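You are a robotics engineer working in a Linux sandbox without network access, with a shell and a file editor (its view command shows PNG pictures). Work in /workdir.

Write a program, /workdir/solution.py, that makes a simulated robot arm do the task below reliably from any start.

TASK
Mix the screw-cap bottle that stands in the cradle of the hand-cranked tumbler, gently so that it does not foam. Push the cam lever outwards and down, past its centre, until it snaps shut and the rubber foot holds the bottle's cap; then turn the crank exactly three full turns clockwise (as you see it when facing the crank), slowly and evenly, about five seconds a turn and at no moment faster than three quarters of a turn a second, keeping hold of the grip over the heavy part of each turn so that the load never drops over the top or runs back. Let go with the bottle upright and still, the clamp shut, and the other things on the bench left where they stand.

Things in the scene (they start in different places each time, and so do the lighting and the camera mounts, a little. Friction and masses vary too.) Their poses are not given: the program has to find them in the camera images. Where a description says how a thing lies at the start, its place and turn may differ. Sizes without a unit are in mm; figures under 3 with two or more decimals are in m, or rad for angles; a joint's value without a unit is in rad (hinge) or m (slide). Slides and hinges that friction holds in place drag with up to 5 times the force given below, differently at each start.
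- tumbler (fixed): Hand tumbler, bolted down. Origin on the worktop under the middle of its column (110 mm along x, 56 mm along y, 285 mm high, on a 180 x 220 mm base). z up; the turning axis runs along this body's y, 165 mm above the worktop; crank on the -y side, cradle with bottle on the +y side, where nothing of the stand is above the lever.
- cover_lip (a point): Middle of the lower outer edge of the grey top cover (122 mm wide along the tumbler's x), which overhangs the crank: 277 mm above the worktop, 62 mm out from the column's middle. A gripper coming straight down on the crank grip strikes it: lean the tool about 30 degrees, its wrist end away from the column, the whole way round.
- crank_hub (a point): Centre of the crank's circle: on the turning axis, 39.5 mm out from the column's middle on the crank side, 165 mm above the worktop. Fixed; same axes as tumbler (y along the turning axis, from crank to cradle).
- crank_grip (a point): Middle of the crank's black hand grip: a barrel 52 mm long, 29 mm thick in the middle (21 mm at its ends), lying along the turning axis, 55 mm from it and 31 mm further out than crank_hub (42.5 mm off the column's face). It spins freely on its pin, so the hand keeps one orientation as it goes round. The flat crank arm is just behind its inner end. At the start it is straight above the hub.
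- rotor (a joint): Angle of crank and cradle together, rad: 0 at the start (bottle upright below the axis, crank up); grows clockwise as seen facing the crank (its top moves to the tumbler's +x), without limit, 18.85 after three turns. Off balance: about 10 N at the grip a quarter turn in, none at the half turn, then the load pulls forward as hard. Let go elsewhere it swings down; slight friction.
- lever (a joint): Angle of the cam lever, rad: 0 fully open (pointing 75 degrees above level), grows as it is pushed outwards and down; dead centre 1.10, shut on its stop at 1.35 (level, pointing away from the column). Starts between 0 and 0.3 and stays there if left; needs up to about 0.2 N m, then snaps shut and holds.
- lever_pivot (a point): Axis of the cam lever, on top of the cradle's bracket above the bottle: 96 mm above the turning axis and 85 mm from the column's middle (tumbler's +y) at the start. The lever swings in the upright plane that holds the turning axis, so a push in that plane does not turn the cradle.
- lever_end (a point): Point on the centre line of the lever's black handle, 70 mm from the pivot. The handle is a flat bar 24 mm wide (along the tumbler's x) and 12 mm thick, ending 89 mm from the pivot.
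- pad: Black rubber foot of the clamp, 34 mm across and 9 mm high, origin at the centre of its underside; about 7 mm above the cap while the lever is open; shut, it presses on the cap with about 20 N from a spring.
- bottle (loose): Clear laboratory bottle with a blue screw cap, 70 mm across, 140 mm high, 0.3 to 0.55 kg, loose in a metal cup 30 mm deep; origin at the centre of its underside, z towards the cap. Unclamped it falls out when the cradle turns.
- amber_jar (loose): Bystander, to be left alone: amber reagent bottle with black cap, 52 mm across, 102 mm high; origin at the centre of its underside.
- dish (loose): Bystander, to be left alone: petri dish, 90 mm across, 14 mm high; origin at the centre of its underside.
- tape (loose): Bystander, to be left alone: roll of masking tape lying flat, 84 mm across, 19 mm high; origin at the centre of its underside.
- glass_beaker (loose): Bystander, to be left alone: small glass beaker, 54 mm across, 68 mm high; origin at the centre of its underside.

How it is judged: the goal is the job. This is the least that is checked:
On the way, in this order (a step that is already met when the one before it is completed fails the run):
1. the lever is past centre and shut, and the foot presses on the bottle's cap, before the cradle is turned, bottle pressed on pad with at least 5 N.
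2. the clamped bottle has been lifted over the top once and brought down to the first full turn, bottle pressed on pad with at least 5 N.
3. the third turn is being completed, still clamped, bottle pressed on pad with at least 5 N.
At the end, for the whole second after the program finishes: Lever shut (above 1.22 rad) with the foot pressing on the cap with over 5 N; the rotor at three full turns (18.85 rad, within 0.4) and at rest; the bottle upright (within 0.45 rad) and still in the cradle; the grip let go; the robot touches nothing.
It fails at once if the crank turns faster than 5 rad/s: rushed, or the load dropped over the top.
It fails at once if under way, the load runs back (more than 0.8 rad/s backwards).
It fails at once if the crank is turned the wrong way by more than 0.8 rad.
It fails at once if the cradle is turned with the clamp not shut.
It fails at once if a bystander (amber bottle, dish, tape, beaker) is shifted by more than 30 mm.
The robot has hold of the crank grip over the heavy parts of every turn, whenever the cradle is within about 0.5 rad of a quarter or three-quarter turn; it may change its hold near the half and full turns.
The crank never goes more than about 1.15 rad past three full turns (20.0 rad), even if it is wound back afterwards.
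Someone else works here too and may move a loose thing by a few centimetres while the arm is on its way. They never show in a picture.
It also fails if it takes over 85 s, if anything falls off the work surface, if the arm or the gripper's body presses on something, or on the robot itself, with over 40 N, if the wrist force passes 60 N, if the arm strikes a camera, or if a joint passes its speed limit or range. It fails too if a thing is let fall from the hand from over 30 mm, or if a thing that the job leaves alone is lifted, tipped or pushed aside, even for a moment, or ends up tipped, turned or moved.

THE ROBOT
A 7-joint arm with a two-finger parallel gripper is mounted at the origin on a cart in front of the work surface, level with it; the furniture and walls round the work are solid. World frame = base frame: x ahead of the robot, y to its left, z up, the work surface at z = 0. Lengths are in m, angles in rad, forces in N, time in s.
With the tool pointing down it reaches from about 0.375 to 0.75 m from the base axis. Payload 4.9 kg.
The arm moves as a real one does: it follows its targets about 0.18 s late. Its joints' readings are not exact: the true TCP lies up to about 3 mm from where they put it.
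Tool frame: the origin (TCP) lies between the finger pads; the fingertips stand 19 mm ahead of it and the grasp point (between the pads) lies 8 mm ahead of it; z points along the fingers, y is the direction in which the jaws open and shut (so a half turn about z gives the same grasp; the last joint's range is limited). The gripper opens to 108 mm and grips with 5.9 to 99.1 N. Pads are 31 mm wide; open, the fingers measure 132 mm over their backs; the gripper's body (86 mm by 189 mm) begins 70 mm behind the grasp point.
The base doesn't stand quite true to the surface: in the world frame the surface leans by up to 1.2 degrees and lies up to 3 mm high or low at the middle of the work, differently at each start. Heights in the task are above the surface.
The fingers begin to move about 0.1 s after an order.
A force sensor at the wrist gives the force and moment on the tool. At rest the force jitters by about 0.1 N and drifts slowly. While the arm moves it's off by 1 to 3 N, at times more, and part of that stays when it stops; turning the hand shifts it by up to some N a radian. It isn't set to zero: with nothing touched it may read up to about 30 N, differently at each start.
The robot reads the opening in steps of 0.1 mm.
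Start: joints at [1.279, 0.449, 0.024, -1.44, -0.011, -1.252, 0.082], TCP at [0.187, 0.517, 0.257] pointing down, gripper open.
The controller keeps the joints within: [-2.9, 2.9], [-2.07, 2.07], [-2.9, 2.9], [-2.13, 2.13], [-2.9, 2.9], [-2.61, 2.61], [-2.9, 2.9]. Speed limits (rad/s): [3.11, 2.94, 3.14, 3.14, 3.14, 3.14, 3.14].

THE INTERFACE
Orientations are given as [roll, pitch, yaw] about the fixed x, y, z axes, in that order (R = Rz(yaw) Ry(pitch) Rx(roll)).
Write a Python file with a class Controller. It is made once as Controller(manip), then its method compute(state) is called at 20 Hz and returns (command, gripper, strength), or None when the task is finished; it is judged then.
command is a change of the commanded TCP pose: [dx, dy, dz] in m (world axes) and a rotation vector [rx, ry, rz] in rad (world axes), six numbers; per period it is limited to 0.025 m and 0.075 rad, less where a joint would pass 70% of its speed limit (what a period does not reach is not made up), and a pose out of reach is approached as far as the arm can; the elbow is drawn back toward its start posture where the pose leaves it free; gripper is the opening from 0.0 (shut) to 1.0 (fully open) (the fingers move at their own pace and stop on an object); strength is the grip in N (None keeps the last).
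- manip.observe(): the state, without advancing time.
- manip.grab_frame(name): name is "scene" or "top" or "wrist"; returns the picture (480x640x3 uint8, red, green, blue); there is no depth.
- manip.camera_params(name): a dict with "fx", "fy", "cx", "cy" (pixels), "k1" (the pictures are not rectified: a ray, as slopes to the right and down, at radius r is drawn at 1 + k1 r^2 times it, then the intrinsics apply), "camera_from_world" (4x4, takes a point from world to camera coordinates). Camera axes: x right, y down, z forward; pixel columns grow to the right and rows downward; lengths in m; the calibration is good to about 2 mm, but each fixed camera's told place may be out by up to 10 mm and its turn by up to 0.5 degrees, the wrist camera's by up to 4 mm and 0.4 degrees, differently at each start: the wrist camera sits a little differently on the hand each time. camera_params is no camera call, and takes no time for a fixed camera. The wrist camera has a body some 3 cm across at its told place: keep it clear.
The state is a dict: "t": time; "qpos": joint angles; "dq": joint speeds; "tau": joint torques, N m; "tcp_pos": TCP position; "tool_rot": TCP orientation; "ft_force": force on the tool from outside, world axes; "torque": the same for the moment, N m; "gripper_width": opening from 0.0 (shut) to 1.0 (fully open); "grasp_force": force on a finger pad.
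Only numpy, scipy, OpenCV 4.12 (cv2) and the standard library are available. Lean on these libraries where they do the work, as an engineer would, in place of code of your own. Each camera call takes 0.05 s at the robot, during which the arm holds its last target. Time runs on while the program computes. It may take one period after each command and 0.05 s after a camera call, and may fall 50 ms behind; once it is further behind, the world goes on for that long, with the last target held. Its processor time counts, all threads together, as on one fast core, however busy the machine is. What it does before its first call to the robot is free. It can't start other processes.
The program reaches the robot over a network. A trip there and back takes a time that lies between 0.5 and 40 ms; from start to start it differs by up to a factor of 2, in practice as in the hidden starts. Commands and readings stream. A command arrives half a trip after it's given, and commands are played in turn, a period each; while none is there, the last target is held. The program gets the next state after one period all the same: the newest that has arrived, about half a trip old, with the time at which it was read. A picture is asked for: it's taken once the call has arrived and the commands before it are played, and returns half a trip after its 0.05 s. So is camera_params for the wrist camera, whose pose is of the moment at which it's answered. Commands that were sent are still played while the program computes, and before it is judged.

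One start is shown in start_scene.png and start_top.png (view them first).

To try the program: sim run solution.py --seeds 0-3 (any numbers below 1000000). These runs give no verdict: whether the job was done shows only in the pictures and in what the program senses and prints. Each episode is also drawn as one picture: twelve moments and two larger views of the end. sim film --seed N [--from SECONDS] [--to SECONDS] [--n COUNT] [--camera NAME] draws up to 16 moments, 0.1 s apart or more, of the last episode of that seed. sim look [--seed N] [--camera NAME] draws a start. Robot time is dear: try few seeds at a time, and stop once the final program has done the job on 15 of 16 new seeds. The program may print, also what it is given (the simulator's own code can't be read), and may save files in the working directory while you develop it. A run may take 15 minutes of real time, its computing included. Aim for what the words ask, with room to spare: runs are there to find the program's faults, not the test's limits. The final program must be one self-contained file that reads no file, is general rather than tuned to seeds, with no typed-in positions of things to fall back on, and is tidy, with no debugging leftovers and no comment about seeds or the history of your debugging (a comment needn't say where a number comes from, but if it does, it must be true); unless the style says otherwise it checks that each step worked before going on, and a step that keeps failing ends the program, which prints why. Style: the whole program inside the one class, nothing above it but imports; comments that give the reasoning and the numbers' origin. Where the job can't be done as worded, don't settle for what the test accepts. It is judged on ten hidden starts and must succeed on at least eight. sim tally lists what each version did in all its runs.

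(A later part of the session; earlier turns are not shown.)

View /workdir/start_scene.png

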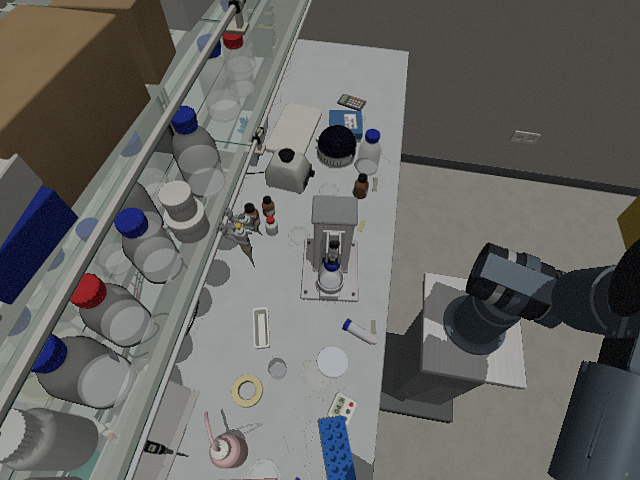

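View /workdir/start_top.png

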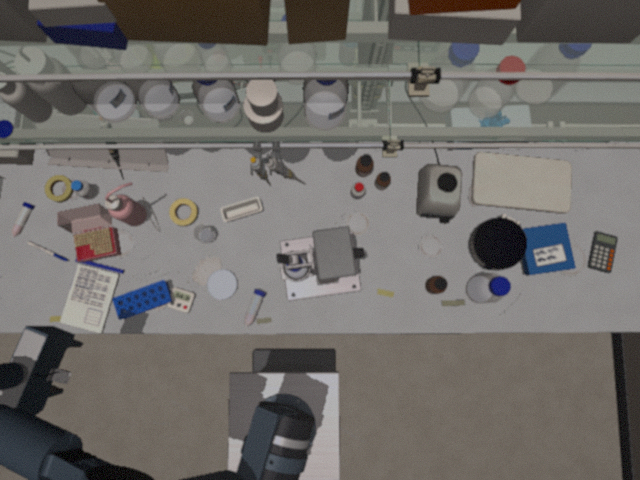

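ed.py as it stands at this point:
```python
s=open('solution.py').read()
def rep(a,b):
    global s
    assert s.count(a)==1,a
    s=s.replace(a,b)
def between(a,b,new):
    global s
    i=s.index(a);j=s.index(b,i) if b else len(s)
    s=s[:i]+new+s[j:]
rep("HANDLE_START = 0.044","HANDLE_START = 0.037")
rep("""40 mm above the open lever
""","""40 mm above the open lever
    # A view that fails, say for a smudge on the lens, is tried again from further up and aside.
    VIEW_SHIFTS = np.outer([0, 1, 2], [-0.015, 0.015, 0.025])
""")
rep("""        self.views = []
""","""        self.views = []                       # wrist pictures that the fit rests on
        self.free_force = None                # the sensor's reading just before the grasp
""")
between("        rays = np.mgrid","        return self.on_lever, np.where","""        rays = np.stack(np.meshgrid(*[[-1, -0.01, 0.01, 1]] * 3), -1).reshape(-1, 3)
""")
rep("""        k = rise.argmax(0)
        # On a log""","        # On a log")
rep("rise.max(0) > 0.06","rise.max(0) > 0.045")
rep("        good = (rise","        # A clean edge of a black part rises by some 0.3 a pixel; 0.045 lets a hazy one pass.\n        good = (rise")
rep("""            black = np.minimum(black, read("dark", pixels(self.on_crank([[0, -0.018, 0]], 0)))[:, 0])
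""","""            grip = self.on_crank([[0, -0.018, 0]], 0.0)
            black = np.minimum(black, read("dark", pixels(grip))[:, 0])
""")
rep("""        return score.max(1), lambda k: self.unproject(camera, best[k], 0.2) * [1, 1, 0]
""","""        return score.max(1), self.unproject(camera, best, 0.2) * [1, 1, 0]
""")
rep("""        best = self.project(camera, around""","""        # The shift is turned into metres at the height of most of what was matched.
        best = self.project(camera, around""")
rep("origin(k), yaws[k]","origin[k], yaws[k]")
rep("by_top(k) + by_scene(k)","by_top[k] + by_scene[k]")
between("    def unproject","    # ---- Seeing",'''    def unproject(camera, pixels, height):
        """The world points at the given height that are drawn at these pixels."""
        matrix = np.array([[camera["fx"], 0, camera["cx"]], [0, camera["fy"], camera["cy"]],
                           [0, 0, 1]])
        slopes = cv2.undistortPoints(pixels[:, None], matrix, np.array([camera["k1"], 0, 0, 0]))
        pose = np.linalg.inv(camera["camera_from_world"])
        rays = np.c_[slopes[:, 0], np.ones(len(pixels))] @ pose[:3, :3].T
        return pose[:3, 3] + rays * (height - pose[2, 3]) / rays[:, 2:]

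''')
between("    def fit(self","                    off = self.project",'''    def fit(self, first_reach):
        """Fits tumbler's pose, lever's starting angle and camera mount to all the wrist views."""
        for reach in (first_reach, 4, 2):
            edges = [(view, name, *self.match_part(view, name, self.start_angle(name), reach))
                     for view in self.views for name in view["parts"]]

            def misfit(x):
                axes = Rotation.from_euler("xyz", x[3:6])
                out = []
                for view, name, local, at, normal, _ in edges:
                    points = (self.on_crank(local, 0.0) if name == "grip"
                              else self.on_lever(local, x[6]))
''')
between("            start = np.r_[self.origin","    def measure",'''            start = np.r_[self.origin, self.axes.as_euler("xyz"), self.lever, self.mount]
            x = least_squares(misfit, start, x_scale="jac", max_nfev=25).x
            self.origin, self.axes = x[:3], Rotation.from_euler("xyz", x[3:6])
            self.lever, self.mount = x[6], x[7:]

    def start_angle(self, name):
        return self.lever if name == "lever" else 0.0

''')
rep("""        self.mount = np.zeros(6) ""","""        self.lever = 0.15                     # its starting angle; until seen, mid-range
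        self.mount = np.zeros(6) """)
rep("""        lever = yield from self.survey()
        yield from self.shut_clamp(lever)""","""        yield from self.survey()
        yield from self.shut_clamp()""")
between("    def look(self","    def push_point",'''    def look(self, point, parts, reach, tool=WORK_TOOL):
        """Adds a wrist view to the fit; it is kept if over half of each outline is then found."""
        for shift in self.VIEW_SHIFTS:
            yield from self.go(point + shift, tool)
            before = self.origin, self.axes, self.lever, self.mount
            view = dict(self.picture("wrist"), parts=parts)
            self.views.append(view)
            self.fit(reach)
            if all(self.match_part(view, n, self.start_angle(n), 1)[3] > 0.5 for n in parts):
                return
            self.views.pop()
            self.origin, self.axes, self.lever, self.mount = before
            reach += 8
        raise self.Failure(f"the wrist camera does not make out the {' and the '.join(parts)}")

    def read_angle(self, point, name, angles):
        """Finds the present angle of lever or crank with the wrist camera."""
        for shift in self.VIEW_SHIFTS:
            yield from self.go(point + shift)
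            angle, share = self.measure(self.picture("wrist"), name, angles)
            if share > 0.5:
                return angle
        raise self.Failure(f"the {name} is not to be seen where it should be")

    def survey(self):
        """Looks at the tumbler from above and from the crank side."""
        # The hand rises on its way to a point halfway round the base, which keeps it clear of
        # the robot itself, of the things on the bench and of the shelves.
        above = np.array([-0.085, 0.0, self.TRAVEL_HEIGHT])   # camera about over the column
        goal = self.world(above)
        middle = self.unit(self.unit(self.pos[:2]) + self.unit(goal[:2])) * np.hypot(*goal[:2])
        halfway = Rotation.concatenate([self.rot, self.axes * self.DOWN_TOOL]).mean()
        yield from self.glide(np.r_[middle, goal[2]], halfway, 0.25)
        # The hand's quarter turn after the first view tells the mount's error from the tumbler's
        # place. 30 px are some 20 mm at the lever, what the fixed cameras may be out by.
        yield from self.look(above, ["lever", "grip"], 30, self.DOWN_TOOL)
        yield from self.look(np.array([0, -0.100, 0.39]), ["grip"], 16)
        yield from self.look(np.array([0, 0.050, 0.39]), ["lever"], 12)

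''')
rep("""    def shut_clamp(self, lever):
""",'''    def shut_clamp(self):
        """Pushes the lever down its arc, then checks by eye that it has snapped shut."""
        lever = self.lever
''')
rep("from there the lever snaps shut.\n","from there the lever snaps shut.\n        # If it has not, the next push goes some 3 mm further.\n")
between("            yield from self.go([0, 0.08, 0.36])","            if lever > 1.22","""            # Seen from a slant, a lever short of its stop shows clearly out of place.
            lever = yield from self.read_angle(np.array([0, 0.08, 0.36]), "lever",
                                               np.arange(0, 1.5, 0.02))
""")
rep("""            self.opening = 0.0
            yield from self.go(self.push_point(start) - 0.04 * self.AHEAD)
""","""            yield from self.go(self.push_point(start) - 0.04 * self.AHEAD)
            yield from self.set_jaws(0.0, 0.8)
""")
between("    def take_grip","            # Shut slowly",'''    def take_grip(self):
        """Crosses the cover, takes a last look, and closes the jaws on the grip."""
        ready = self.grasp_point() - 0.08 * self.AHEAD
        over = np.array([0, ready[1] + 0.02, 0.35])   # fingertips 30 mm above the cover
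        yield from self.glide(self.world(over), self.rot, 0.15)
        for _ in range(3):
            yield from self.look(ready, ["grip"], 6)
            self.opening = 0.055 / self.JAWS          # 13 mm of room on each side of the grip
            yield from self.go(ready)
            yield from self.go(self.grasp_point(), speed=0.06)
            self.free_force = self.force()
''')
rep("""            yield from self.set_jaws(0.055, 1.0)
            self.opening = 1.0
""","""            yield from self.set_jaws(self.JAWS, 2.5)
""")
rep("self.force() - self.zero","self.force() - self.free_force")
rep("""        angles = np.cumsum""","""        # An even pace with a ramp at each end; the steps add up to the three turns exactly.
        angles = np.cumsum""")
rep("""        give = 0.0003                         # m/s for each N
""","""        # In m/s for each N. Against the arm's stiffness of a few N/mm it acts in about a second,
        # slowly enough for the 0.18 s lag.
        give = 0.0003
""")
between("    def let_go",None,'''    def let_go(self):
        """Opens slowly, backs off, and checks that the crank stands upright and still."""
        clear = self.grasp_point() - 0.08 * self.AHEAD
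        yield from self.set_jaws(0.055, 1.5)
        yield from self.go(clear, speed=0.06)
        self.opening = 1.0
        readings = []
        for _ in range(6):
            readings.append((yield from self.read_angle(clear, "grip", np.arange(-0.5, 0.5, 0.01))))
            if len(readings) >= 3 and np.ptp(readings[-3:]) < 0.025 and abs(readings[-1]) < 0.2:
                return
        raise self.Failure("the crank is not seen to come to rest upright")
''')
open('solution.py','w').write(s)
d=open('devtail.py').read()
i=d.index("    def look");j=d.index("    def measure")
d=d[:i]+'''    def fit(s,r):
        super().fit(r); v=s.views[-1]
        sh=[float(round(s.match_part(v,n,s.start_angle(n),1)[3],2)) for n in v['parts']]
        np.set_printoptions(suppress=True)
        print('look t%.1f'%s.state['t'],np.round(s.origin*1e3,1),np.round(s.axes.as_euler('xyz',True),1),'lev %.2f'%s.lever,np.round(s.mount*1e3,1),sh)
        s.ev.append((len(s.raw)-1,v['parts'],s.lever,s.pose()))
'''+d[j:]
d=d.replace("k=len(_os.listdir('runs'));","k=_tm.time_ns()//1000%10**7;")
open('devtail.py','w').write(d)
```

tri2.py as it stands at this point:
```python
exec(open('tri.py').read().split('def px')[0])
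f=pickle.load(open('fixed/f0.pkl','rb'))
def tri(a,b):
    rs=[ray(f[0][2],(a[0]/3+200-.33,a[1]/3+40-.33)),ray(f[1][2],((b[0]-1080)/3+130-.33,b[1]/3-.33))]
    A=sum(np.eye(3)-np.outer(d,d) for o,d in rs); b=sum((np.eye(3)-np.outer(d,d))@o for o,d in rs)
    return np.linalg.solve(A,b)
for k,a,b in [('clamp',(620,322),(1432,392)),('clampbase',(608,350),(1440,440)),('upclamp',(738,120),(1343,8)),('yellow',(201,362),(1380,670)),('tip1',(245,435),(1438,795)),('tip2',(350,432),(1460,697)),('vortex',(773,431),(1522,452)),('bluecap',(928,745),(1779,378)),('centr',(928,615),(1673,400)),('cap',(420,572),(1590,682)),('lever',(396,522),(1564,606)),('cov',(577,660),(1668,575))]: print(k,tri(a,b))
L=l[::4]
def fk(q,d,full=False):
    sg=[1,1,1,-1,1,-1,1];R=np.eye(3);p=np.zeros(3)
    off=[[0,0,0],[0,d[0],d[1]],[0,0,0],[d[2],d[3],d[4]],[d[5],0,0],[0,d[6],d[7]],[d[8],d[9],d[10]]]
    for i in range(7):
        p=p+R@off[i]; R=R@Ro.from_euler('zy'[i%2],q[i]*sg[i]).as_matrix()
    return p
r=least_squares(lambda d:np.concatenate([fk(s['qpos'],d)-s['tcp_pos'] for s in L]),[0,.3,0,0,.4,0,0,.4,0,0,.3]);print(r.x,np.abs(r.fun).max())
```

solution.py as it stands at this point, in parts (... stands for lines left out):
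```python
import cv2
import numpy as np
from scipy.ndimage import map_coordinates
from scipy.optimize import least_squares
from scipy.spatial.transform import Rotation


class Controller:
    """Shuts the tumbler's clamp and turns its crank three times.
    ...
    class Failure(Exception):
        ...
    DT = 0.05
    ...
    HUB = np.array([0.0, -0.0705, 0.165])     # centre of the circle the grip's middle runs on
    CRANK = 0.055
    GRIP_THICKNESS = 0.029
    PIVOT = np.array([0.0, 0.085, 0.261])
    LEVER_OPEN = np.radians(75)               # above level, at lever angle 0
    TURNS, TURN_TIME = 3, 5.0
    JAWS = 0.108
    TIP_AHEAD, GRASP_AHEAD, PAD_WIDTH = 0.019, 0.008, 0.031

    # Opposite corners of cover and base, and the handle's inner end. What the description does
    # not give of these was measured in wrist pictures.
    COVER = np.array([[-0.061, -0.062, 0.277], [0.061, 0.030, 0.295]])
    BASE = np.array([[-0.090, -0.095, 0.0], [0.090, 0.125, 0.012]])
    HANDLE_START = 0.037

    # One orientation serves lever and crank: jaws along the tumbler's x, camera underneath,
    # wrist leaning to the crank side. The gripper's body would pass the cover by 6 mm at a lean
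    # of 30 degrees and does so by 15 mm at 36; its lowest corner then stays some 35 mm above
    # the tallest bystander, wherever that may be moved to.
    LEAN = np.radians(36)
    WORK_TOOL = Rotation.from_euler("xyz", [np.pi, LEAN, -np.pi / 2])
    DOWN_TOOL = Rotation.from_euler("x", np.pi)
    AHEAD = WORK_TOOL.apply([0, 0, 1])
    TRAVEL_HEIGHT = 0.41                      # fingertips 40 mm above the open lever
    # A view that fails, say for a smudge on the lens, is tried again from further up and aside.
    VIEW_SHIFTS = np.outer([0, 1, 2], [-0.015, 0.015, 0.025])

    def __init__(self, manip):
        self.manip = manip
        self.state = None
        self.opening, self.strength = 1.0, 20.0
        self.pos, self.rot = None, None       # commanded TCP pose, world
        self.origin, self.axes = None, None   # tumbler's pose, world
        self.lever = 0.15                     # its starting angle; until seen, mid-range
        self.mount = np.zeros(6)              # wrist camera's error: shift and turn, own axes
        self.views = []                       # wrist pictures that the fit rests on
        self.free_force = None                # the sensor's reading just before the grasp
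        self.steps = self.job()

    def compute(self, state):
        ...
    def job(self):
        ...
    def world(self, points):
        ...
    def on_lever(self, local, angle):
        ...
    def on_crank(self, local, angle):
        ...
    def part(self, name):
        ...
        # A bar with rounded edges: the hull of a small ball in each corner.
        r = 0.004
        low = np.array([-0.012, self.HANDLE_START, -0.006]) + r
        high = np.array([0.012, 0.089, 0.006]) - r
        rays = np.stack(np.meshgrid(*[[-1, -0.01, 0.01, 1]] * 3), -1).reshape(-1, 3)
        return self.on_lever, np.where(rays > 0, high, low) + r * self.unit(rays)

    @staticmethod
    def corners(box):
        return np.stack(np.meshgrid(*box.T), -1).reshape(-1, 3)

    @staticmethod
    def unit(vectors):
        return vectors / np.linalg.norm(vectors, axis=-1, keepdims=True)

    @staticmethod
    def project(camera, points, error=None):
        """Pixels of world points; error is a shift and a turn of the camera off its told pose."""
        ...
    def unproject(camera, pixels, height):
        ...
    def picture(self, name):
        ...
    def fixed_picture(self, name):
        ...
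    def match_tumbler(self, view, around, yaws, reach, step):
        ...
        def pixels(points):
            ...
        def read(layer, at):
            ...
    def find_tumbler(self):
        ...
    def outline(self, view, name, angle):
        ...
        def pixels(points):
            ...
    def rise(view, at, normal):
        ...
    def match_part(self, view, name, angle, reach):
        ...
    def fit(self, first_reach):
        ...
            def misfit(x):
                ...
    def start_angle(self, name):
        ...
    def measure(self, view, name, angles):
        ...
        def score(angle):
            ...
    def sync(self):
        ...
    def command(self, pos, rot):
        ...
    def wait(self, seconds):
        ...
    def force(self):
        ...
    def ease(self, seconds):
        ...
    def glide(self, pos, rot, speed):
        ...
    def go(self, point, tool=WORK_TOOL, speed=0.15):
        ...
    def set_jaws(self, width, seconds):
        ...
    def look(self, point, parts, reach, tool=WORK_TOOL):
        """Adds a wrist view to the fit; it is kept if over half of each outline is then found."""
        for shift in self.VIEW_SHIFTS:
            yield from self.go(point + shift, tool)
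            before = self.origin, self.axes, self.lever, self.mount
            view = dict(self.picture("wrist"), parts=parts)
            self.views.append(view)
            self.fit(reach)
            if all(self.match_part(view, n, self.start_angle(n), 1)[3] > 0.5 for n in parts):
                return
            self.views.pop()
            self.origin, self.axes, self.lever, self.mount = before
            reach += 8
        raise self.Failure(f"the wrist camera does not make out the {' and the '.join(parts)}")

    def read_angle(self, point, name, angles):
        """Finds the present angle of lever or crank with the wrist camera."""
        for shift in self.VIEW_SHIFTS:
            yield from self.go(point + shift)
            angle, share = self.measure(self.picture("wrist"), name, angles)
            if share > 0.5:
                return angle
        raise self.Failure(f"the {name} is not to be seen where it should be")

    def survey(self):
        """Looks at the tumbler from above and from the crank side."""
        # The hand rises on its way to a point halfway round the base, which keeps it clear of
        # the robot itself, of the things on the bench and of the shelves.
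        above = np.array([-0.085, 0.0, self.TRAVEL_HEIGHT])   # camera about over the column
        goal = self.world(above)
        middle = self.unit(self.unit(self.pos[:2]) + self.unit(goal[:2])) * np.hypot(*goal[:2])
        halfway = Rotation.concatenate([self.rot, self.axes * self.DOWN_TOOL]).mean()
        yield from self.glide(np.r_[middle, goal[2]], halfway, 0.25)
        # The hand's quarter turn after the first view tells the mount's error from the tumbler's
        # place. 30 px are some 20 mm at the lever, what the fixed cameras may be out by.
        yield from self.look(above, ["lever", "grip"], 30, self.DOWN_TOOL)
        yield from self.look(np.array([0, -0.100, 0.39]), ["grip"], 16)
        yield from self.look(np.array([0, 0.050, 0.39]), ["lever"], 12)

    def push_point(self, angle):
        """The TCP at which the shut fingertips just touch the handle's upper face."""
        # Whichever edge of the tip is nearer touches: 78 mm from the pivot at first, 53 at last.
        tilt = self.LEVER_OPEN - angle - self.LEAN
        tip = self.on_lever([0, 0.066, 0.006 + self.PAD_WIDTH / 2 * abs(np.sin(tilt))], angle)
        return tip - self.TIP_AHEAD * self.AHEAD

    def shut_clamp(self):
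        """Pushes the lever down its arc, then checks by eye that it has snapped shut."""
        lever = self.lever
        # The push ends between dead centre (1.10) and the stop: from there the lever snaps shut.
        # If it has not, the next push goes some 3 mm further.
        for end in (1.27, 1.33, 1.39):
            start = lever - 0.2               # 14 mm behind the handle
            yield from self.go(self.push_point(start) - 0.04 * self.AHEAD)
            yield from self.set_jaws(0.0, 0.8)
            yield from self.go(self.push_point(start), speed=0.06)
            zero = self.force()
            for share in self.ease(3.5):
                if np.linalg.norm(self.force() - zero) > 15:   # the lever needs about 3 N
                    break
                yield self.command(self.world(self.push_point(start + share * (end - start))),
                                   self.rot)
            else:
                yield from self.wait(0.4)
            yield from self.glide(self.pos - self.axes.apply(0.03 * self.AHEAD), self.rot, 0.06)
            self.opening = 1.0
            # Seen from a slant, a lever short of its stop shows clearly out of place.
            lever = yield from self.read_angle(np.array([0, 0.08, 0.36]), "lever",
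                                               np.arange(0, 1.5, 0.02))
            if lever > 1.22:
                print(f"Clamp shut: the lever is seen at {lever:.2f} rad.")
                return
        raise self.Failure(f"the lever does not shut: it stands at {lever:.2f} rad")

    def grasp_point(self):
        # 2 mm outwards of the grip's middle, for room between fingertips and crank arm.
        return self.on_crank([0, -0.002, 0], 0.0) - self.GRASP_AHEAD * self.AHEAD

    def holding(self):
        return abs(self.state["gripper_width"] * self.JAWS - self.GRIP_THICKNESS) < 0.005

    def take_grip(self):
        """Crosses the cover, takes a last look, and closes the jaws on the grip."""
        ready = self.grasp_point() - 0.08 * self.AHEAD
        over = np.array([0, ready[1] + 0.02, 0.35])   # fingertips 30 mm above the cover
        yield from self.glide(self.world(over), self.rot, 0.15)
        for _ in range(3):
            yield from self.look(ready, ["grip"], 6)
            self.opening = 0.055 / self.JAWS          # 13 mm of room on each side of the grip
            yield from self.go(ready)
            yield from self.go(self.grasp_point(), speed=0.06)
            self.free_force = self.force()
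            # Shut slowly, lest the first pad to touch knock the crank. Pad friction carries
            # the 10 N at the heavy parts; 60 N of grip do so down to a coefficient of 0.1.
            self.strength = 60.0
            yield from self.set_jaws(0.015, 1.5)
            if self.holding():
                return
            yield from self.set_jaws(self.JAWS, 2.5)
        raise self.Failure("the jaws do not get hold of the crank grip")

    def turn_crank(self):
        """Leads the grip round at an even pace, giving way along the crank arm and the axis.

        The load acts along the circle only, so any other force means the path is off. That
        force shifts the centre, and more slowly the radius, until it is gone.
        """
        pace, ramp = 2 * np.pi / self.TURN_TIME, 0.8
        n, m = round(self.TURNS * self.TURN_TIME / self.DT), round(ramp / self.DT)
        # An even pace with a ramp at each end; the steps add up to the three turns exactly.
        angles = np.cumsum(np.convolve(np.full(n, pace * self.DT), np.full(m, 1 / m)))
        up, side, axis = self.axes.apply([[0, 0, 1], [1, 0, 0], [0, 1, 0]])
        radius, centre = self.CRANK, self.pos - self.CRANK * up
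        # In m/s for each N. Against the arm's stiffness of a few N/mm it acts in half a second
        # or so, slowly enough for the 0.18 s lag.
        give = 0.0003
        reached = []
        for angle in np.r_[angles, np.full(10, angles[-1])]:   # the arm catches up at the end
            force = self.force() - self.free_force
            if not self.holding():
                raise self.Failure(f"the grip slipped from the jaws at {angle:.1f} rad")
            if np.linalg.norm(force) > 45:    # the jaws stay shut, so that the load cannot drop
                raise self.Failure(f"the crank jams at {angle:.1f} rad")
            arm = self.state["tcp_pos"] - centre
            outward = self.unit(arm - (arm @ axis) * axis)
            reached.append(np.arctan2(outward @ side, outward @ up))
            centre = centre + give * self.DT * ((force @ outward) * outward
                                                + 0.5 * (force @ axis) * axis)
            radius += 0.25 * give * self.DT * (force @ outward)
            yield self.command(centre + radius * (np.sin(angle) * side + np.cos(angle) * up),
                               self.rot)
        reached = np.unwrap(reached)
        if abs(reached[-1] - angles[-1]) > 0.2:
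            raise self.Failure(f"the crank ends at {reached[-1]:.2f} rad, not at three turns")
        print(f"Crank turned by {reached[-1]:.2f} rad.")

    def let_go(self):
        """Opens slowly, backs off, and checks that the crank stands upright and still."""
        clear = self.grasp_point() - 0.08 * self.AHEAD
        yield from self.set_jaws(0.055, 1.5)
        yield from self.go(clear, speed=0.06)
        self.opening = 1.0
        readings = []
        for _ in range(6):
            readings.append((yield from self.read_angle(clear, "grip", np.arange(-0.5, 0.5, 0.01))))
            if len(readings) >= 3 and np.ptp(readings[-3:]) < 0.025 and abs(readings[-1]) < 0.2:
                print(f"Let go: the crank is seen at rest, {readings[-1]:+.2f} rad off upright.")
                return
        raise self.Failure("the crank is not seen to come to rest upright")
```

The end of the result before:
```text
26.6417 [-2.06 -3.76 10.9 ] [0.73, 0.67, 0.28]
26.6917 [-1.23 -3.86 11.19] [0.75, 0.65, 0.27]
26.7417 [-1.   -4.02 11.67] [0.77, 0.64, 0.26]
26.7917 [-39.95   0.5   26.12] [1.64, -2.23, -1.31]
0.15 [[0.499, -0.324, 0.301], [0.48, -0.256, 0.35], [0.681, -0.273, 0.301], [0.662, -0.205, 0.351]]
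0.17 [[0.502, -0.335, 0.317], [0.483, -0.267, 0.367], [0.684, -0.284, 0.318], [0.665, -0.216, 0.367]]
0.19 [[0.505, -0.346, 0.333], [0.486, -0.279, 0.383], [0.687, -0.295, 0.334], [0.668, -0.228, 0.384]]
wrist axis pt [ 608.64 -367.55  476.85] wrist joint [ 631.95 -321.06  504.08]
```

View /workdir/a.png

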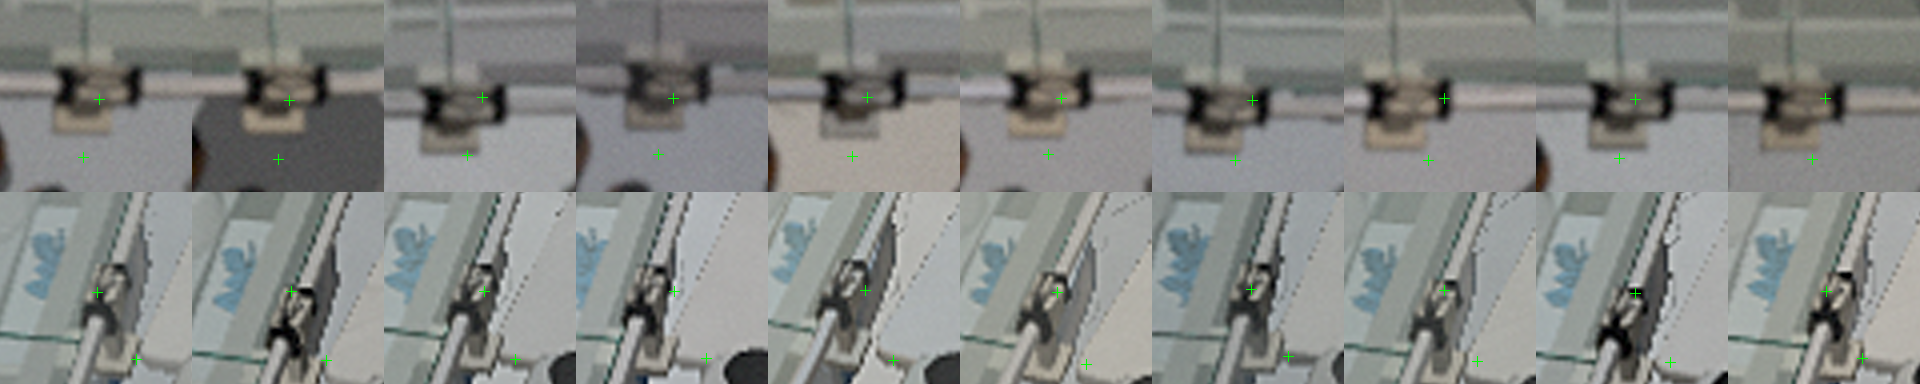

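```bash
cd /workdir; cat > ed3.py <<'E'
exec(open('ed.py').read().split('rep("HANDLE')[0])
rep("import map_coordinates","import map_coordinates, maximum_filter1d, uniform_filter1d")
between("    # One orientation serves","    LEAN =","""    # The tool's orientation at lever and crank: jaws along the tumbler's x, camera underneath,
    # wrist leaning to the crank side. The gripper's body would pass the cover by 6 mm at a lean
    # of 30 degrees and does so by 15 mm at 36, while staying above the tallest bystander.
""")
rep("""
    def __init__""","""
    # The bench's shelves hang over its back: measured in the pictures, from world x = 0.68 on
    # and from z = 0.31 up. The hand is kept out of this quarter of space, margins included.
    SHELF_FRONT, SHELF_UNDERSIDE = 0.655, 0.27
    # The gripper's body in the tool frame, taken to end just behind the camera, and the arm's
    # wrist as a ball on the tool's axis (its distance was fitted to joint and TCP readings).
    BODY = np.array([[-0.043, -0.0945, -0.175], [0.043, 0.0945, -0.062]])
    WRIST, WRIST_RADIUS = np.array([0, 0, -0.335]), 0.075

    def __init__""")
rep("""    @staticmethod
    def corners""",'''    def rolled(self, roll):
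        """The working orientation, rolled about the turning axis: wrist towards the robot."""
        return Rotation.from_euler("y", -roll) * self.WORK_TOOL

    def roll_needed(self, point, back=0.0):
        """The least roll that clears the shelves, the TCP aiming at a point from so far back."""
        rolls = np.radians(np.arange(0, 46))
        hand = np.vstack([self.corners(self.BODY), self.WRIST]) - [0, 0, back]
        radius = np.r_[np.zeros(8), self.WRIST_RADIUS]
        turns = (self.axes * self.rolled(rolls)).as_matrix()
        x, _, z = (self.world(point)[:, None] + turns @ hand.T).transpose(1, 0, 2)
        clear = ((x + radius < self.SHELF_FRONT) | (z + radius < self.SHELF_UNDERSIDE)).all(1)
        return rolls[clear.argmax() if clear.any() else -1]

    @staticmethod
    def corners''')
rep("""        self.free_force = None ""","""        self.rolls = None                     # the hand's roll for each crank angle in CIRCLE
        self.free_force = None """)
rep("""    TRAVEL_HEIGHT =""","""    STANDOFF = 0.08                           # from where the grip is approached along the tool
    CIRCLE = np.linspace(0, 2 * np.pi, 72, False)
    TRAVEL_HEIGHT =""")
rep("def read_angle(self, point, name, angles):","def read_angle(self, point, name, angles, tool=WORK_TOOL):")
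rep("yield from self.go(point + shift)\n","yield from self.go(point + shift, tool)\n")
rep("""        yield from self.look(np.array([0, -0.100, 0.39]), ["grip"], 16)
""","""        outside = np.array([0, -0.100, 0.39])
        yield from self.look(outside, ["grip"], 16, self.rolled(self.roll_needed(outside)))
""")
between("    def shut_clamp","            yield from self.glide(self.pos - self.axes",'''    def push_lever(self, angles, limit):
        """Follows the lever's arc until the force has changed by more than the limit."""
        zero = self.force()
        for angle in angles:
            if np.linalg.norm(self.force() - zero) > limit:
                return False
            yield self.command(self.world(self.push_point(angle)), self.rot)
        yield from self.wait(0.3)
        return True

    def shut_clamp(self):
        """Pushes the lever down its arc and onto its stop, then checks by eye that it is shut."""
        lever = self.lever
        for _ in range(3):
            start = lever - 0.2               # 14 mm behind the handle
            yield from self.go(self.push_point(start) - 0.04 * self.AHEAD)
            yield from self.set_jaws(0.0, 0.8)
            yield from self.go(self.push_point(start), speed=0.06)
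            # The lever needs about 3 N. Dead centre is at 1.10 and the stop at 1.35; as friction
            # may hold it between the two, the fingers go on at 4 mm/s until they feel the stop.
            if (yield from self.push_lever(start + self.ease(3.5) * (1.24 - start), 15)):
                yield from self.push_lever(np.arange(1.24, 1.48, 0.06 * self.DT), 4)
''')
between("    def grasp_point","    def holding",'''    def grip_point(self, angle):
        # 2 mm outwards of the grip's middle, for room between fingertips and crank arm.
        return self.on_crank([0, -0.002, 0], angle)

    def at_grip(self, back):
        """TCP and tool aiming at the upright crank's grip, from so far back of the grasp."""
        tool = self.rolled(self.rolls[0])
        return self.grip_point(0.0) - tool.apply([0, 0, self.GRASP_AHEAD + back]), tool

    def plan_rolls(self):
        """Plans the hand's roll round the circle; the grip spins freely, so any roll will do.

        It is nil unless the crank is near the shelves. It is no more than they ask for, since
        rolling lowers one end of the gripper's body towards the things on the bench.
        """
        need = [self.roll_needed(self.grip_point(a), self.GRASP_AHEAD) for a in self.CIRCLE]
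        need[0] = self.roll_needed(self.grip_point(0.0), self.GRASP_AHEAD + self.STANDOFF)
        # A running mean of a running maximum is smooth and nowhere less than the need.
        self.rolls = uniform_filter1d(maximum_filter1d(need, 15, mode="wrap"), 15, mode="wrap")

''')
between("        ready = self.grasp_point()","            self.free_force = self.force()",'''        self.plan_rolls()
        ready, tool = self.at_grip(self.STANDOFF)
        over = np.array([ready[0], ready[1] + 0.02, 0.37])   # fingers well above the cover
        yield from self.glide(self.world(over), self.axes * tool, 0.15)
        for _ in range(3):
            yield from self.look(ready, ["grip"], 6, tool)
            self.opening = 0.055 / self.JAWS  # 13 mm of room on each side of the grip
            yield from self.go(ready, tool)
            yield from self.go(*self.at_grip(0.0), speed=0.06)
''')
rep("""        radius, centre = self.CRANK, self.pos - self.CRANK * up
""","""        grasp = [0, 0, self.GRASP_AHEAD]
        radius, centre = self.CRANK, self.pos + self.rot.apply(grasp) - self.CRANK * up
""")
rep("""arm = self.state["tcp_pos"] - centre""","""arm = self.state["tcp_pos"] + self.rot.apply(grasp) - centre""")
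rep("""            yield self.command(centre + radius * (np.sin(angle) * side + np.cos(angle) * up),
                               self.rot)
""","""            target = centre + radius * (np.sin(angle) * side + np.cos(angle) * up)
            rot = self.axes * self.rolled(np.interp(angle, self.CIRCLE, self.rolls,
                                                    period=2 * np.pi))
            yield self.command(target - rot.apply(grasp), rot)
""")
between("        clear = self.grasp_point()","            if len(readings)",'''        clear, tool = self.at_grip(self.STANDOFF)
        yield from self.set_jaws(0.055, 1.5)
        yield from self.go(clear, tool, 0.06)
        self.opening = 1.0
        angles, readings = np.arange(-0.5, 0.5, 0.01), []
        for _ in range(6):
            readings.append((yield from self.read_angle(clear, "grip", angles, tool)))
''')
open('solution.py','w').write(s)
E
python3 ed3.py; awk 'length>100' solution.py
cat > dry.py <<'E'
import numpy as np, itertools, ik, io, contextlib
from solution import Controller
from scipy.spatial.transform import Rotation as Ro
np.set_printoptions(precision=2,suppress=True,linewidth=170)
class D(Controller):
    def find_tumbler(s): s.origin,s.axes=s.P
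    def look(s,p,parts,reach,tool=Controller.WORK_TOOL): yield from s.go(p,tool)
    def read_angle(s,p,n,a,tool=Controller.WORK_TOOL):
        yield from s.go(p,tool); return 1.35 if n=='lever' else 0.
    def holding(s): return True
def box(lo,hi,n): return np.stack(np.meshgrid(*[np.linspace(a,b,k) for a,b,k in zip(lo,hi,n)]),-1).reshape(-1,3)
body=np.vstack([box(*Controller.BODY,(4,10,7)),box([.054,-.035,-.185],[.084,-.005,-.155],(2,2,2))])
def dist(P,lo,hi): return np.linalg.norm(np.maximum(0,np.maximum(np.array(lo)-P,P-hi)),axis=1)
for r,az,d in list(itertools.product((.45,.51,.57),(-12,-25,-37),(-30,0,15,30))):
    o=r*np.array([np.cos(np.radians(az)),np.sin(np.radians(az)),0]);T=Ro.from_euler('z',az+d,degrees=True)
    c=D(None);c.P=o,T;st=dict(t=0,tcp_pos=np.array([.187,.517,.257]),tool_rot=[np.pi,0,1.223],ft_force=np.zeros(3));q=ik.q0;rec=[];i=0;mc=0
    with contextlib.redirect_stdout(io.StringIO()) as f:
      while (cm:=c.compute(st)):
        i+=1;st=dict(st,t=i*.05,tcp_pos=c.pos,tool_rot=c.rot.as_euler('xyz'));mc=max(mc,np.linalg.norm(cm[0][3:]))
        if i%4: continue
        for _ in range(4):
            a,b,J,P=ik.fk(q); e=np.r_[c.pos-a,Ro.from_matrix(c.rot.as_matrix()@b.T).as_rotvec()]
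            Ji=J.T@np.linalg.inv(J@J.T+1e-4*np.eye(6)); q=q+Ji@e+(np.eye(7)-Ji@J)@(ik.q0-q)*.1
        B=c.pos+c.rot.apply(body);w=c.opening*.054+.012;Fi=c.pos+c.rot.apply(box([-.0155,-w,-.062],[.0155,w,.019],(2,5,5)))
        H=np.vstack([B,Fi]);W=np.array([P[5],c.pos+c.rot.apply([0,0,-.335])])
        rec.append([dist(H,[.68,-2,.31],[2,2,2]).min(),dist(W,[.68,-2,.31],[2,2,2]).min()-.055,dist(H,[.64,-.04,.3],[.7,.07,.45]).min(),dist(T.inv().apply(H-o),*c.COVER).min(),B[:,2].min(),dist(H,[.34,-.48,0],[.48,-.36,.105])[:len(B)].min(),dist(H,[.6,-.53,0],[.74,-.4,.135]).min(),dist(H,[.35,-.62,0],[.42,-.545,.185]).min(),(np.array([2.9,2.07,2.9,2.13,2.9,2.61,2.9])-abs(q)).min()/10,-np.linalg.norm(e[:3])])
    m=np.min(rec,0)*1e3
    print(r,az,d,'roll %2.0f/%2.0f/%2.0f'%tuple(np.degrees([c.rolls[0],c.rolls.max(),c.rolls[36]])),'shelf %3.0f wrist %3.0f pip %3.0f cover %2.0f lowz %3.0f jar %3.0f vortex %3.0f bottle %3.0f qmargin(crad) %3.0f err %.0f'%tuple(m),'%.3f'%mc,f.getvalue().split('\n')[-2])
E
python3 dry.py
```

```text
0.45 -12 -30 roll  0/ 0/ 0 shelf  76 wrist 187 pip  38 cover 17 lowz 142 jar  85 vortex 185 bottle 211 qmargin(crad)  11 err -0 0.054 Done at 51.0 s.
0.45 -12 0 roll  0/ 0/ 0 shelf 118 wrist 139 pip  78 cover 17 lowz 141 jar  92 vortex 139 bottle 196 qmargin(crad)  45 err -0 0.054 Done at 51.2 s.
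0.45 -12 15 roll  0/ 0/ 0 shelf  81 wrist  72 pip 108 cover 17 lowz 141 jar  93 vortex 128 bottle 201 qmargin(crad)  52 err -0 0.054 Done at 51.3 s.
0.45 -12 30 roll  0/ 0/ 0 shelf  35 wrist  11 pip  97 cover 17 lowz 141 jar  97 vortex 120 bottle 214 qmargin(crad)  47 err -0 0.054 Done at 51.5 s.
0.45 -25 -30 roll  0/ 0/ 0 shelf 103 wrist 220 pip 113 cover 17 lowz 141 jar  37 vortex 200 bottle 137 qmargin(crad)  11 err -0 0.054 Done at 51.5 s.
0.45 -25 0 roll  0/ 0/ 0 shelf 127 wrist 198 pip 108 cover 17 lowz 142 jar  37 vortex 131 bottle 105 qmargin(crad)  46 err -0 0.054 Done at 51.6 s.
0.45 -25 15 roll  0/ 0/ 0 shelf 145 wrist 160 pip 118 cover 17 lowz 141 jar  37 vortex  94 bottle 102 qmargin(crad)  50 err -0 0.054 Done at 51.7 s.
0.45 -25 30 roll  0/ 0/ 0 shelf 106 wrist  93 pip 150 cover 17 lowz 141 jar  40 vortex  86 bottle 107 qmargin(crad)  46 err -0 0.054 Done at 52.0 s.
0.45 -37 -30 roll  0/ 0/ 0 shelf 155 wrist 267 pip 205 cover 17 lowz 142 jar  77 vortex 214 bottle 102 qmargin(crad)  11 err -0 0.054 Done at 51.8 s.
0.45 -37 0 roll  0/ 0/ 0 shelf 161 wrist 252 pip 203 cover 17 lowz 141 jar  36 vortex 194 bottle  52 qmargin(crad)  47 err -0 0.054 Done at 52.0 s.
0.45 -37 15 roll  0/ 0/ 0 shelf 181 wrist 238 pip 196 cover 17 lowz 141 jar  36 vortex 162 bottle  38 qmargin(crad)  48 err -0 0.054 Done at 52.1 s.
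0.45 -37 30 roll  0/ 0/ 0 shelf 187 wrist 193 pip 187 cover 17 lowz 142 jar  37 vortex 121 bottle  35 qmargin(crad)  46 err -0 0.054 Done at 52.2 s.
0.51 -12 -30 roll  0/ 0/ 0 shelf  17 wrist 130 pip   8 cover 17 lowz 142 jar  77 vortex 133 bottle 203 qmargin(crad)  23 err -0 0.054 Done at 51.2 s.
0.51 -12 0 roll  0/ 0/ 0 shelf  60 wrist  85 pip  20 cover 17 lowz 142 jar  89 vortex 111 bottle 195 qmargin(crad)  60 err -0 0.054 Done at 51.5 s.
0.51 -12 15 roll  0/ 3/ 0 shelf  29 wrist  32 pip  50 cover 17 lowz 141 jar  94 vortex  93 bottle 198 qmargin(crad)  55 err -0 0.054 Done at 51.6 s.
0.51 -12 30 roll 14/23/10 shelf  24 wrist  29 pip  60 cover 17 lowz 119 jar  77 vortex  95 bottle 202 qmargin(crad)  44 err -0 0.054 Done at 51.8 s.
0.51 -25 -30 roll  0/ 0/ 0 shelf  49 wrist 168 pip  89 cover 17 lowz 141 jar  36 vortex 149 bottle 112 qmargin(crad)  23 err -0 0.054 Done at 51.8 s.
0.51 -25 0 roll  0/ 0/ 0 shelf  73 wrist 146 pip  94 cover 17 lowz 141 jar  36 vortex  80 bottle  83 qmargin(crad)  58 err -0 0.054 Done at 51.9 s.
0.51 -25 15 roll  0/ 0/ 0 shelf  91 wrist 111 pip  81 cover 17 lowz 142 jar  37 vortex  42 bottle  84 qmargin(crad)  54 err -0 0.054 Done at 52.1 s.
0.51 -25 30 roll  0/ 0/ 0 shelf  52 wrist  44 pip 100 cover 17 lowz 142 jar  37 vortex  45 bottle  93 qmargin(crad)  37 err -0 0.054 Done at 52.2 s.
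0.51 -37 -30 roll  0/ 0/ 0 shelf 107 wrist 212 pip 159 cover 17 lowz 142 jar  47 vortex 177 bottle  49 qmargin(crad)  24 err -0 0.054 Done at 52.2 s.
0.51 -37 0 roll  0/ 0/ 0 shelf 113 wrist 205 pip 166 cover 17 lowz 142 jar  37 vortex 152 bottle  21 qmargin(crad)  56 err -0 0.054 Done at 52.4 s.
0.51 -37 15 roll  0/ 0/ 0 shelf 133 wrist 192 pip 150 cover 17 lowz 141 jar  36 vortex 120 bottle   9 qmargin(crad)  54 err -0 0.054 Done at 52.5 s.
0.51 -37 30 roll  0/ 0/ 0 shelf 139 wrist 150 pip 130 cover 17 lowz 142 jar  37 vortex  78 bottle   8 qmargin(crad)  37 err -0 0.054 Done at 52.7 s.
0.57 -12 -30 roll  0/ 0/ 0 shelf   0 wrist  75 pip   0 cover 17 lowz 142 jar  89 vortex  91 bottle 194 qmargin(crad)  36 err -0 0.054 Done at 51.6 s.
0.57 -12 0 roll  7/19/ 1 shelf   1 wrist  51 pip   0 cover 17 lowz 139 jar  92 vortex  86 bottle 197 qmargin(crad)  65 err -0 0.054 Done at 51.8 s.
0.57 -12 15 roll 27/41/14 shelf  23 wrist  37 pip   0 cover 17 lowz 109 jar  72 vortex  80 bottle 209 qmargin(crad)  63 err -0 0.054 Done at 51.9 s.
0.57 -12 30 roll 44/45/29 shelf   5 wrist   4 pip   8 cover 15 lowz  80 jar  44 vortex  67 bottle 158 qmargin(crad)  56 err -0 0.054 Done at 52.2 s.
0.57 -25 -30 roll  0/ 0/ 0 shelf   0 wrist 116 pip  76 cover 17 lowz 141 jar  36 vortex 102 bottle  91 qmargin(crad)  37 err -0 0.054 Done at 52.1 s.
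0.57 -25 0 roll  0/ 0/ 0 shelf  19 wrist  95 pip  74 cover 17 lowz 141 jar  36 vortex  34 bottle  71 qmargin(crad)  63 err -0 0.054 Done at 52.3 s.
0.57 -25 15 roll  0/ 0/ 0 shelf  38 wrist  62 pip  75 cover 17 lowz 142 jar  37 vortex  10 bottle  77 qmargin(crad)  47 err -0 0.054 Done at 52.4 s.
0.57 -25 30 roll  4/13/ 3 shelf  26 wrist  52 pip  67 cover 17 lowz 134 jar  29 vortex  20 bottle  93 qmargin(crad) -23 err -11 0.054 Done at 52.7 s.
0.57 -37 -30 roll  0/ 0/ 0 shelf  59 wrist 154 pip 108 cover 17 lowz 142 jar  37 vortex 159 bottle   7 qmargin(crad)  37 err -0 0.054 Done at 52.7 s.
0.57 -37 0 roll  0/ 0/ 0 shelf  65 wrist 160 pip 109 cover 17 lowz 142 jar  37 vortex 113 bottle   6 qmargin(crad)  61 err -0 0.054 Done at 52.8 s.
0.57 -37 15 roll  0/ 0/ 0 shelf  85 wrist 148 pip  94 cover 17 lowz 141 jar  36 vortex  77 bottle   8 qmargin(crad)  46 err -0 0.054 Done at 52.9 s.
0.57 -37 30 roll  0/ 0/ 0 shelf  91 wrist 109 pip  74 cover 17 lowz 141 jar  36 vortex  39 bottle  10 qmargin(crad)  13 err -15 0.054 Done at 53.1 s.
```

```bash
cd /workdir; mkdir -p looks; time (for s in $(seq 200 319); do p=$(sim look --seed $s --camera top | awk '{print $2}'); mv $p looks/$s.png; done); cat > dist.py <<'E'
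import pickle,glob,cv2,numpy as np
from solution import Controller
f=pickle.load(open('fixed/f0.pkl','rb'));ref,cam=f[0][1:]
sift=cv2.SIFT_create(contrastThreshold=.01);k0,d0=sift.detectAndCompute(cv2.cvtColor(ref,cv2.COLOR_RGB2GRAY),None);out=[]
for p in sorted(glob.glob('looks/*.png')):
    im=cv2.imread(p)[...,::-1].copy();k,d=sift.detectAndCompute(cv2.cvtColor(im,cv2.COLOR_RGB2GRAY),None)
    m=[a for a,b in cv2.BFMatcher().knnMatch(d,d0,k=2) if a.distance<.75*b.distance]
    H,_=cv2.findHomography(np.float32([k[a.queryIdx].pt for a in m]),np.float32([k0[a.trainIdx].pt for a in m]),cv2.RANSAC,3)
    w=cv2.warpPerspective(im,H,(640,480))
    class M:
        grab_frame=lambda _,n:w
        camera_params=lambda _,n:cam
    c=Controller(M())
    try: c.find_tumbler()
    except Exception as e: print(p,'fail');continue
    out.append([int(p[6:9]),c.origin[0]-.007,c.origin[1]+.003,c.axes.as_euler('xyz',True)[2]])
o=np.array(out);np.save('dist.npy',o);r=np.hypot(o[:,1],o[:,2]);az=np.degrees(np.arctan2(o[:,2],o[:,1]))
np.set_printoptions(precision=3,suppress=True)
for n,v in dict(x=o[:,1],y=o[:,2],psi=o[:,3],r=r,az=az,d=o[:,3]-az).items(): print(n,np.percentile(v,[0,5,25,50,75,95,100]))
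E
python3 dist.py
sed -e 's/^for r,az,d in .*/for sd,x,y,ps in np.load("dist.npy"):\n    r=round(np.hypot(x,y),3);az=round(np.degrees(np.arctan2(y,x)));d=round(ps-az)/' -e 's/print(r,az,d,/print(int(sd),r,az,d,/' dry.py > dry2.py; python3 dry2.py > dry.txt; awk '{for(i=1;i<=NF;i++){if(($i=="shelf"||$i=="wrist"||$i=="pip"||$i=="jar"||$i=="vortex"||$i=="bottle")&&$(i+1)<20||$i=="qmargin(crad)"&&$(i+1)<15||$i=="err"&&$(i+1)<-1||$i=="lowz"&&$(i+1)<135){print;break}}}' dry.txt
```

```text
x [0.368 0.399 0.429 0.457 0.489 0.519 0.556]
y [-0.379 -0.34  -0.281 -0.226 -0.179 -0.102 -0.071]
psi [-56.  -42.1 -28.  -14.   -4.   12.   22. ]
r [0.431 0.457 0.489 0.517 0.539 0.588 0.634]
az [-41.762 -38.888 -32.41  -25.979 -21.093 -11.851  -7.949]
d [-24.47  -17.256  -3.125   9.709  25.264  35.906  41.488]
203 0.538 -16 26 roll 10/20/ 6 shelf  24 wrist  31 pip  45 cover 17 lowz 125 jar  53 vortex  68 bottle 172 qmargin(crad)  36 err -0 0.054 Done at 52.0 s.
204 0.501 -9 -17 roll  0/ 0/ 0 shelf  39 wrist 124 pip   0 cover 17 lowz 142 jar 102 vortex 135 bottle 214 qmargin(crad)  36 err -0 0.054 Done at 51.2 s.
206 0.588 -23 13 roll  3/10/ 0 shelf  21 wrist  60 pip  65 cover 17 lowz 141 jar  36 vortex  10 bottle  96 qmargin(crad)  46 err -0 0.054 Done at 52.5 s.
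214 0.612 -28 40 roll 35/45/16 shelf  25 wrist  32 pip  41 cover 16 lowz 104 jar   6 vortex  15 bottle  51 qmargin(crad)   3 err -27 0.054 Done at 53.2 s.
219 0.538 -39 35 roll  0/ 0/ 0 shelf 121 wrist 128 pip  96 cover 17 lowz 142 jar  37 vortex  61 bottle   8 qmargin(crad)  13 err -4 0.054 Done at 53.0 s.
221 0.516 -39 -3 roll  0/ 0/ 0 shelf 115 wrist 210 pip 162 cover 17 lowz 142 jar  37 vortex 168 bottle   7 qmargin(crad)  56 err -0 0.054 Done at 52.5 s.
223 0.566 -32 26 roll  0/ 0/ 0 shelf  64 wrist  80 pip  88 cover 17 lowz 141 jar  36 vortex  20 bottle  24 qmargin(crad)  22 err -2 0.054 Done at 52.8 s.
224 0.565 -21 3 roll  0/ 0/ 0 shelf  19 wrist  80 pip  49 cover 17 lowz 141 jar  40 vortex  24 bottle 110 qmargin(crad)  63 err -0 0.054 Done at 52.1 s.
227 0.535 -39 21 roll  0/ 0/ 0 shelf 131 wrist 180 pip 118 cover 17 lowz 141 jar  36 vortex 101 bottle   8 qmargin(crad)  44 err -0 0.054 Done at 52.8 s.
228 0.585 -33 3 roll  0/ 0/ 0 shelf  37 wrist 122 pip  96 cover 17 lowz 141 jar  36 vortex  69 bottle   8 qmargin(crad)  60 err -0 0.054 Done at 52.8 s.
233 0.6 -28 26 roll  4/13/ 2 shelf  32 wrist  61 pip  67 cover 17 lowz 138 jar  33 vortex   9 bottle  69 qmargin(crad)  14 err -54 0.054 Done at 52.9 s.
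234 0.519 -38 16 roll  0/ 0/ 0 shelf 131 wrist 191 pip 140 cover 17 lowz 142 jar  37 vortex 118 bottle   8 qmargin(crad)  52 err -0 0.054 Done at 52.6 s.
236 0.559 -33 33 roll  0/ 0/ 0 shelf  62 wrist  64 pip  83 cover 17 lowz 142 jar  37 vortex  18 bottle  29 qmargin(crad) -28 err -17 0.054 Done at 52.9 s.
237 0.571 -29 25 roll  0/ 0/ 0 shelf  41 wrist  53 pip  90 cover 17 lowz 141 jar  36 vortex   9 bottle  51 qmargin(crad)  22 err -2 0.054 Done at 52.7 s.
241 0.565 -36 8 roll  0/ 0/ 0 shelf  74 wrist 151 pip 107 cover 17 lowz 141 jar  36 vortex  91 bottle   8 qmargin(crad)  56 err -0 0.054 Done at 52.7 s.
242 0.531 -15 -23 roll  0/ 0/ 0 shelf   6 wrist 113 pip  17 cover 17 lowz 141 jar  61 vortex  94 bottle 168 qmargin(crad)  36 err -0 0.054 Done at 51.5 s.
243 0.513 -8 30 roll 28/38/18 shelf  26 wrist  32 pip  40 cover 17 lowz 103 jar  89 vortex 116 bottle 229 qmargin(crad)  57 err -0 0.055 Done at 51.5 s.
248 0.536 -34 10 roll  0/ 0/ 0 shelf  92 wrist 160 pip 133 cover 17 lowz 141 jar  36 vortex  92 bottle  14 qmargin(crad)  57 err -0 0.054 Done at 52.5 s.
249 0.569 -13 1 roll  6/17/ 1 shelf   4 wrist  54 pip   0 cover 17 lowz 139 jar  91 vortex  83 bottle 188 qmargin(crad)  65 err -0 0.054 Done at 51.8 s.
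250 0.547 -34 22 roll  0/ 0/ 0 shelf 105 wrist 131 pip 108 cover 17 lowz 142 jar  37 vortex  51 bottle  10 qmargin(crad)  40 err -0 0.054 Done at 52.7 s.
252 0.543 -36 -8 roll  0/ 0/ 0 shelf  75 wrist 181 pip 142 cover 17 lowz 141 jar  36 vortex 140 bottle  12 qmargin(crad)  59 err -0 0.054 Done at 52.5 s.
255 0.578 -33 -1 roll  0/ 0/ 0 shelf  39 wrist 131 pip 106 cover 17 lowz 141 jar  36 vortex  83 bottle  12 qmargin(crad)  62 err -0 0.054 Done at 52.7 s.
256 0.528 -16 6 roll  0/ 0/ 0 shelf  46 wrist  68 pip  15 cover 17 lowz 141 jar  77 vortex  79 bottle 159 qmargin(crad)  61 err -0 0.054 Done at 51.7 s.
257 0.563 -24 28 roll  3/11/ 2 shelf  27 wrist  51 pip  59 cover 17 lowz 137 jar  32 vortex  30 bottle 105 qmargin(crad)  21 err -4 0.054 Done at 52.5 s.
263 0.53 -29 35 roll  0/ 0/ 0 shelf  48 wrist  40 pip 111 cover 17 lowz 141 jar  36 vortex  15 bottle  65 qmargin(crad)  18 err -1 0.054 Done at 52.5 s.
274 0.528 -23 41 roll  8/18/ 6 shelf  26 wrist  29 pip 103 cover 17 lowz 127 jar  22 vortex  63 bottle 110 qmargin(crad)   4 err -13 0.054 Done at 52.4 s.
276 0.572 -26 40 roll 14/24/10 shelf  22 wrist  35 pip  74 cover 17 lowz 118 jar  13 vortex  23 bottle  75 qmargin(crad) -31 err -90 0.055 Done at 52.8 s.
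277 0.564 -35 1 roll  0/ 0/ 0 shelf  61 wrist 152 pip 115 cover 17 lowz 142 jar  37 vortex 101 bottle   8 qmargin(crad)  61 err -0 0.054 Done at 52.7 s.
278 0.595 -40 34 roll  0/ 0/ 0 shelf  79 wrist 111 pip  45 cover 17 lowz 142 jar  54 vortex  38 bottle   0 qmargin(crad) -6779 err -1637 0.054 Done at 53.4 s.
279 0.53 -18 -24 roll  0/ 0/ 0 shelf  12 wrist 122 pip  24 cover 17 lowz 141 jar  41 vortex 101 bottle 150 qmargin(crad)  35 err -0 0.054 Done at 51.7 s.
282 0.533 -23 39 roll  8/18/ 5 shelf  27 wrist  33 pip  95 cover 17 lowz 128 jar  23 vortex  61 bottle 110 qmargin(crad)   8 err -8 0.054 Done at 52.4 s.
284 0.555 -42 40 roll  0/ 0/ 0 shelf 107 wrist 126 pip  71 cover 17 lowz 141 jar  52 vortex  61 bottle   2 qmargin(crad)  -7 err -85 0.054 Done at 53.3 s.
290 0.525 -41 -15 roll  0/ 0/ 0 shelf 115 wrist 199 pip 161 cover 17 lowz 141 jar  46 vortex 185 bottle   0 qmargin(crad)  46 err -0 0.054 Done at 52.5 s.
295 0.503 -39 31 roll  0/ 0/ 0 shelf 157 wrist 170 pip 135 cover 17 lowz 142 jar  37 vortex  95 bottle   8 qmargin(crad)  37 err -0 0.054 Done at 52.7 s.
298 0.472 -39 31 roll  0/ 0/ 0 shelf 181 wrist 191 pip 164 cover 17 lowz 141 jar  36 vortex 117 bottle  12 qmargin(crad)  42 err -0 0.054 Done at 52.5 s.
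299 0.634 -36 34 roll  0/ 1/ 0 shelf  25 wrist -55 pip  24 cover 17 lowz 141 jar  53 vortex   7 bottle   2 qmargin(crad) -13108 err -1590 0.054 Done at 53.6 s.
300 0.524 -36 6 roll  0/ 0/ 0 shelf 104 wrist 184 pip 147 cover 17 lowz 142 jar  37 vortex 124 bottle  13 qmargin(crad)  57 err -0 0.054 Done at 52.5 s.
302 0.525 -35 27 roll  0/ 0/ 0 shelf 119 wrist 133 pip 121 cover 17 lowz 142 jar  37 vortex  61 bottle  11 qmargin(crad)  38 err -0 0.054 Done at 52.6 s.
303 0.593 -36 10 roll  0/ 0/ 0 shelf  54 wrist 129 pip  79 cover 17 lowz 142 jar  37 vortex  68 bottle   8 qmargin(crad)  50 err -0 0.054 Done at 53.0 s.
305 0.509 -9 -7 roll  0/ 0/ 0 shelf  48 wrist  99 pip   8 cover 17 lowz 141 jar  98 vortex 130 bottle 219 qmargin(crad)  51 err -0 0.054 Done at 51.4 s.
306 0.521 -41 33 roll  0/ 0/ 0 shelf 152 wrist 169 pip 114 cover 17 lowz 142 jar  37 vortex  93 bottle   8 qmargin(crad)  28 err -0 0.054 Done at 52.9 s.
307 0.532 -28 26 roll  0/ 0/ 0 shelf  65 wrist  69 pip 102 cover 17 lowz 142 jar  37 vortex  19 bottle  61 qmargin(crad)  38 err -0 0.054 Done at 52.4 s.
311 0.549 -24 32 roll  3/11/ 2 shelf  26 wrist  45 pip  72 cover 17 lowz 137 jar  32 vortex  38 bottle 106 qmargin(crad)  15 err -4 0.054 Done at 52.4 s.
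313 0.497 -13 -15 roll  0/ 0/ 0 shelf  47 wrist 133 pip   7 cover 17 lowz 142 jar  81 vortex 113 bottle 181 qmargin(crad)  38 err -0 0.054 Done at 51.2 s.
314 0.575 -24 6 roll  0/ 0/ 0 shelf  22 wrist  82 pip  69 cover 17 lowz 142 jar  37 vortex  15 bottle  81 qmargin(crad)  58 err -0 0.054 Done at 52.2 s.
317 0.59 -30 24 roll  0/ 0/ 0 shelf  33 wrist  53 pip  74 cover 17 lowz 142 jar  37 vortex   7 bottle  44 qmargin(crad)  10 err -12 0.054 Done at 52.9 s.

real	10m17.465s
user	0m4.445s
sys	0m1.925s
```

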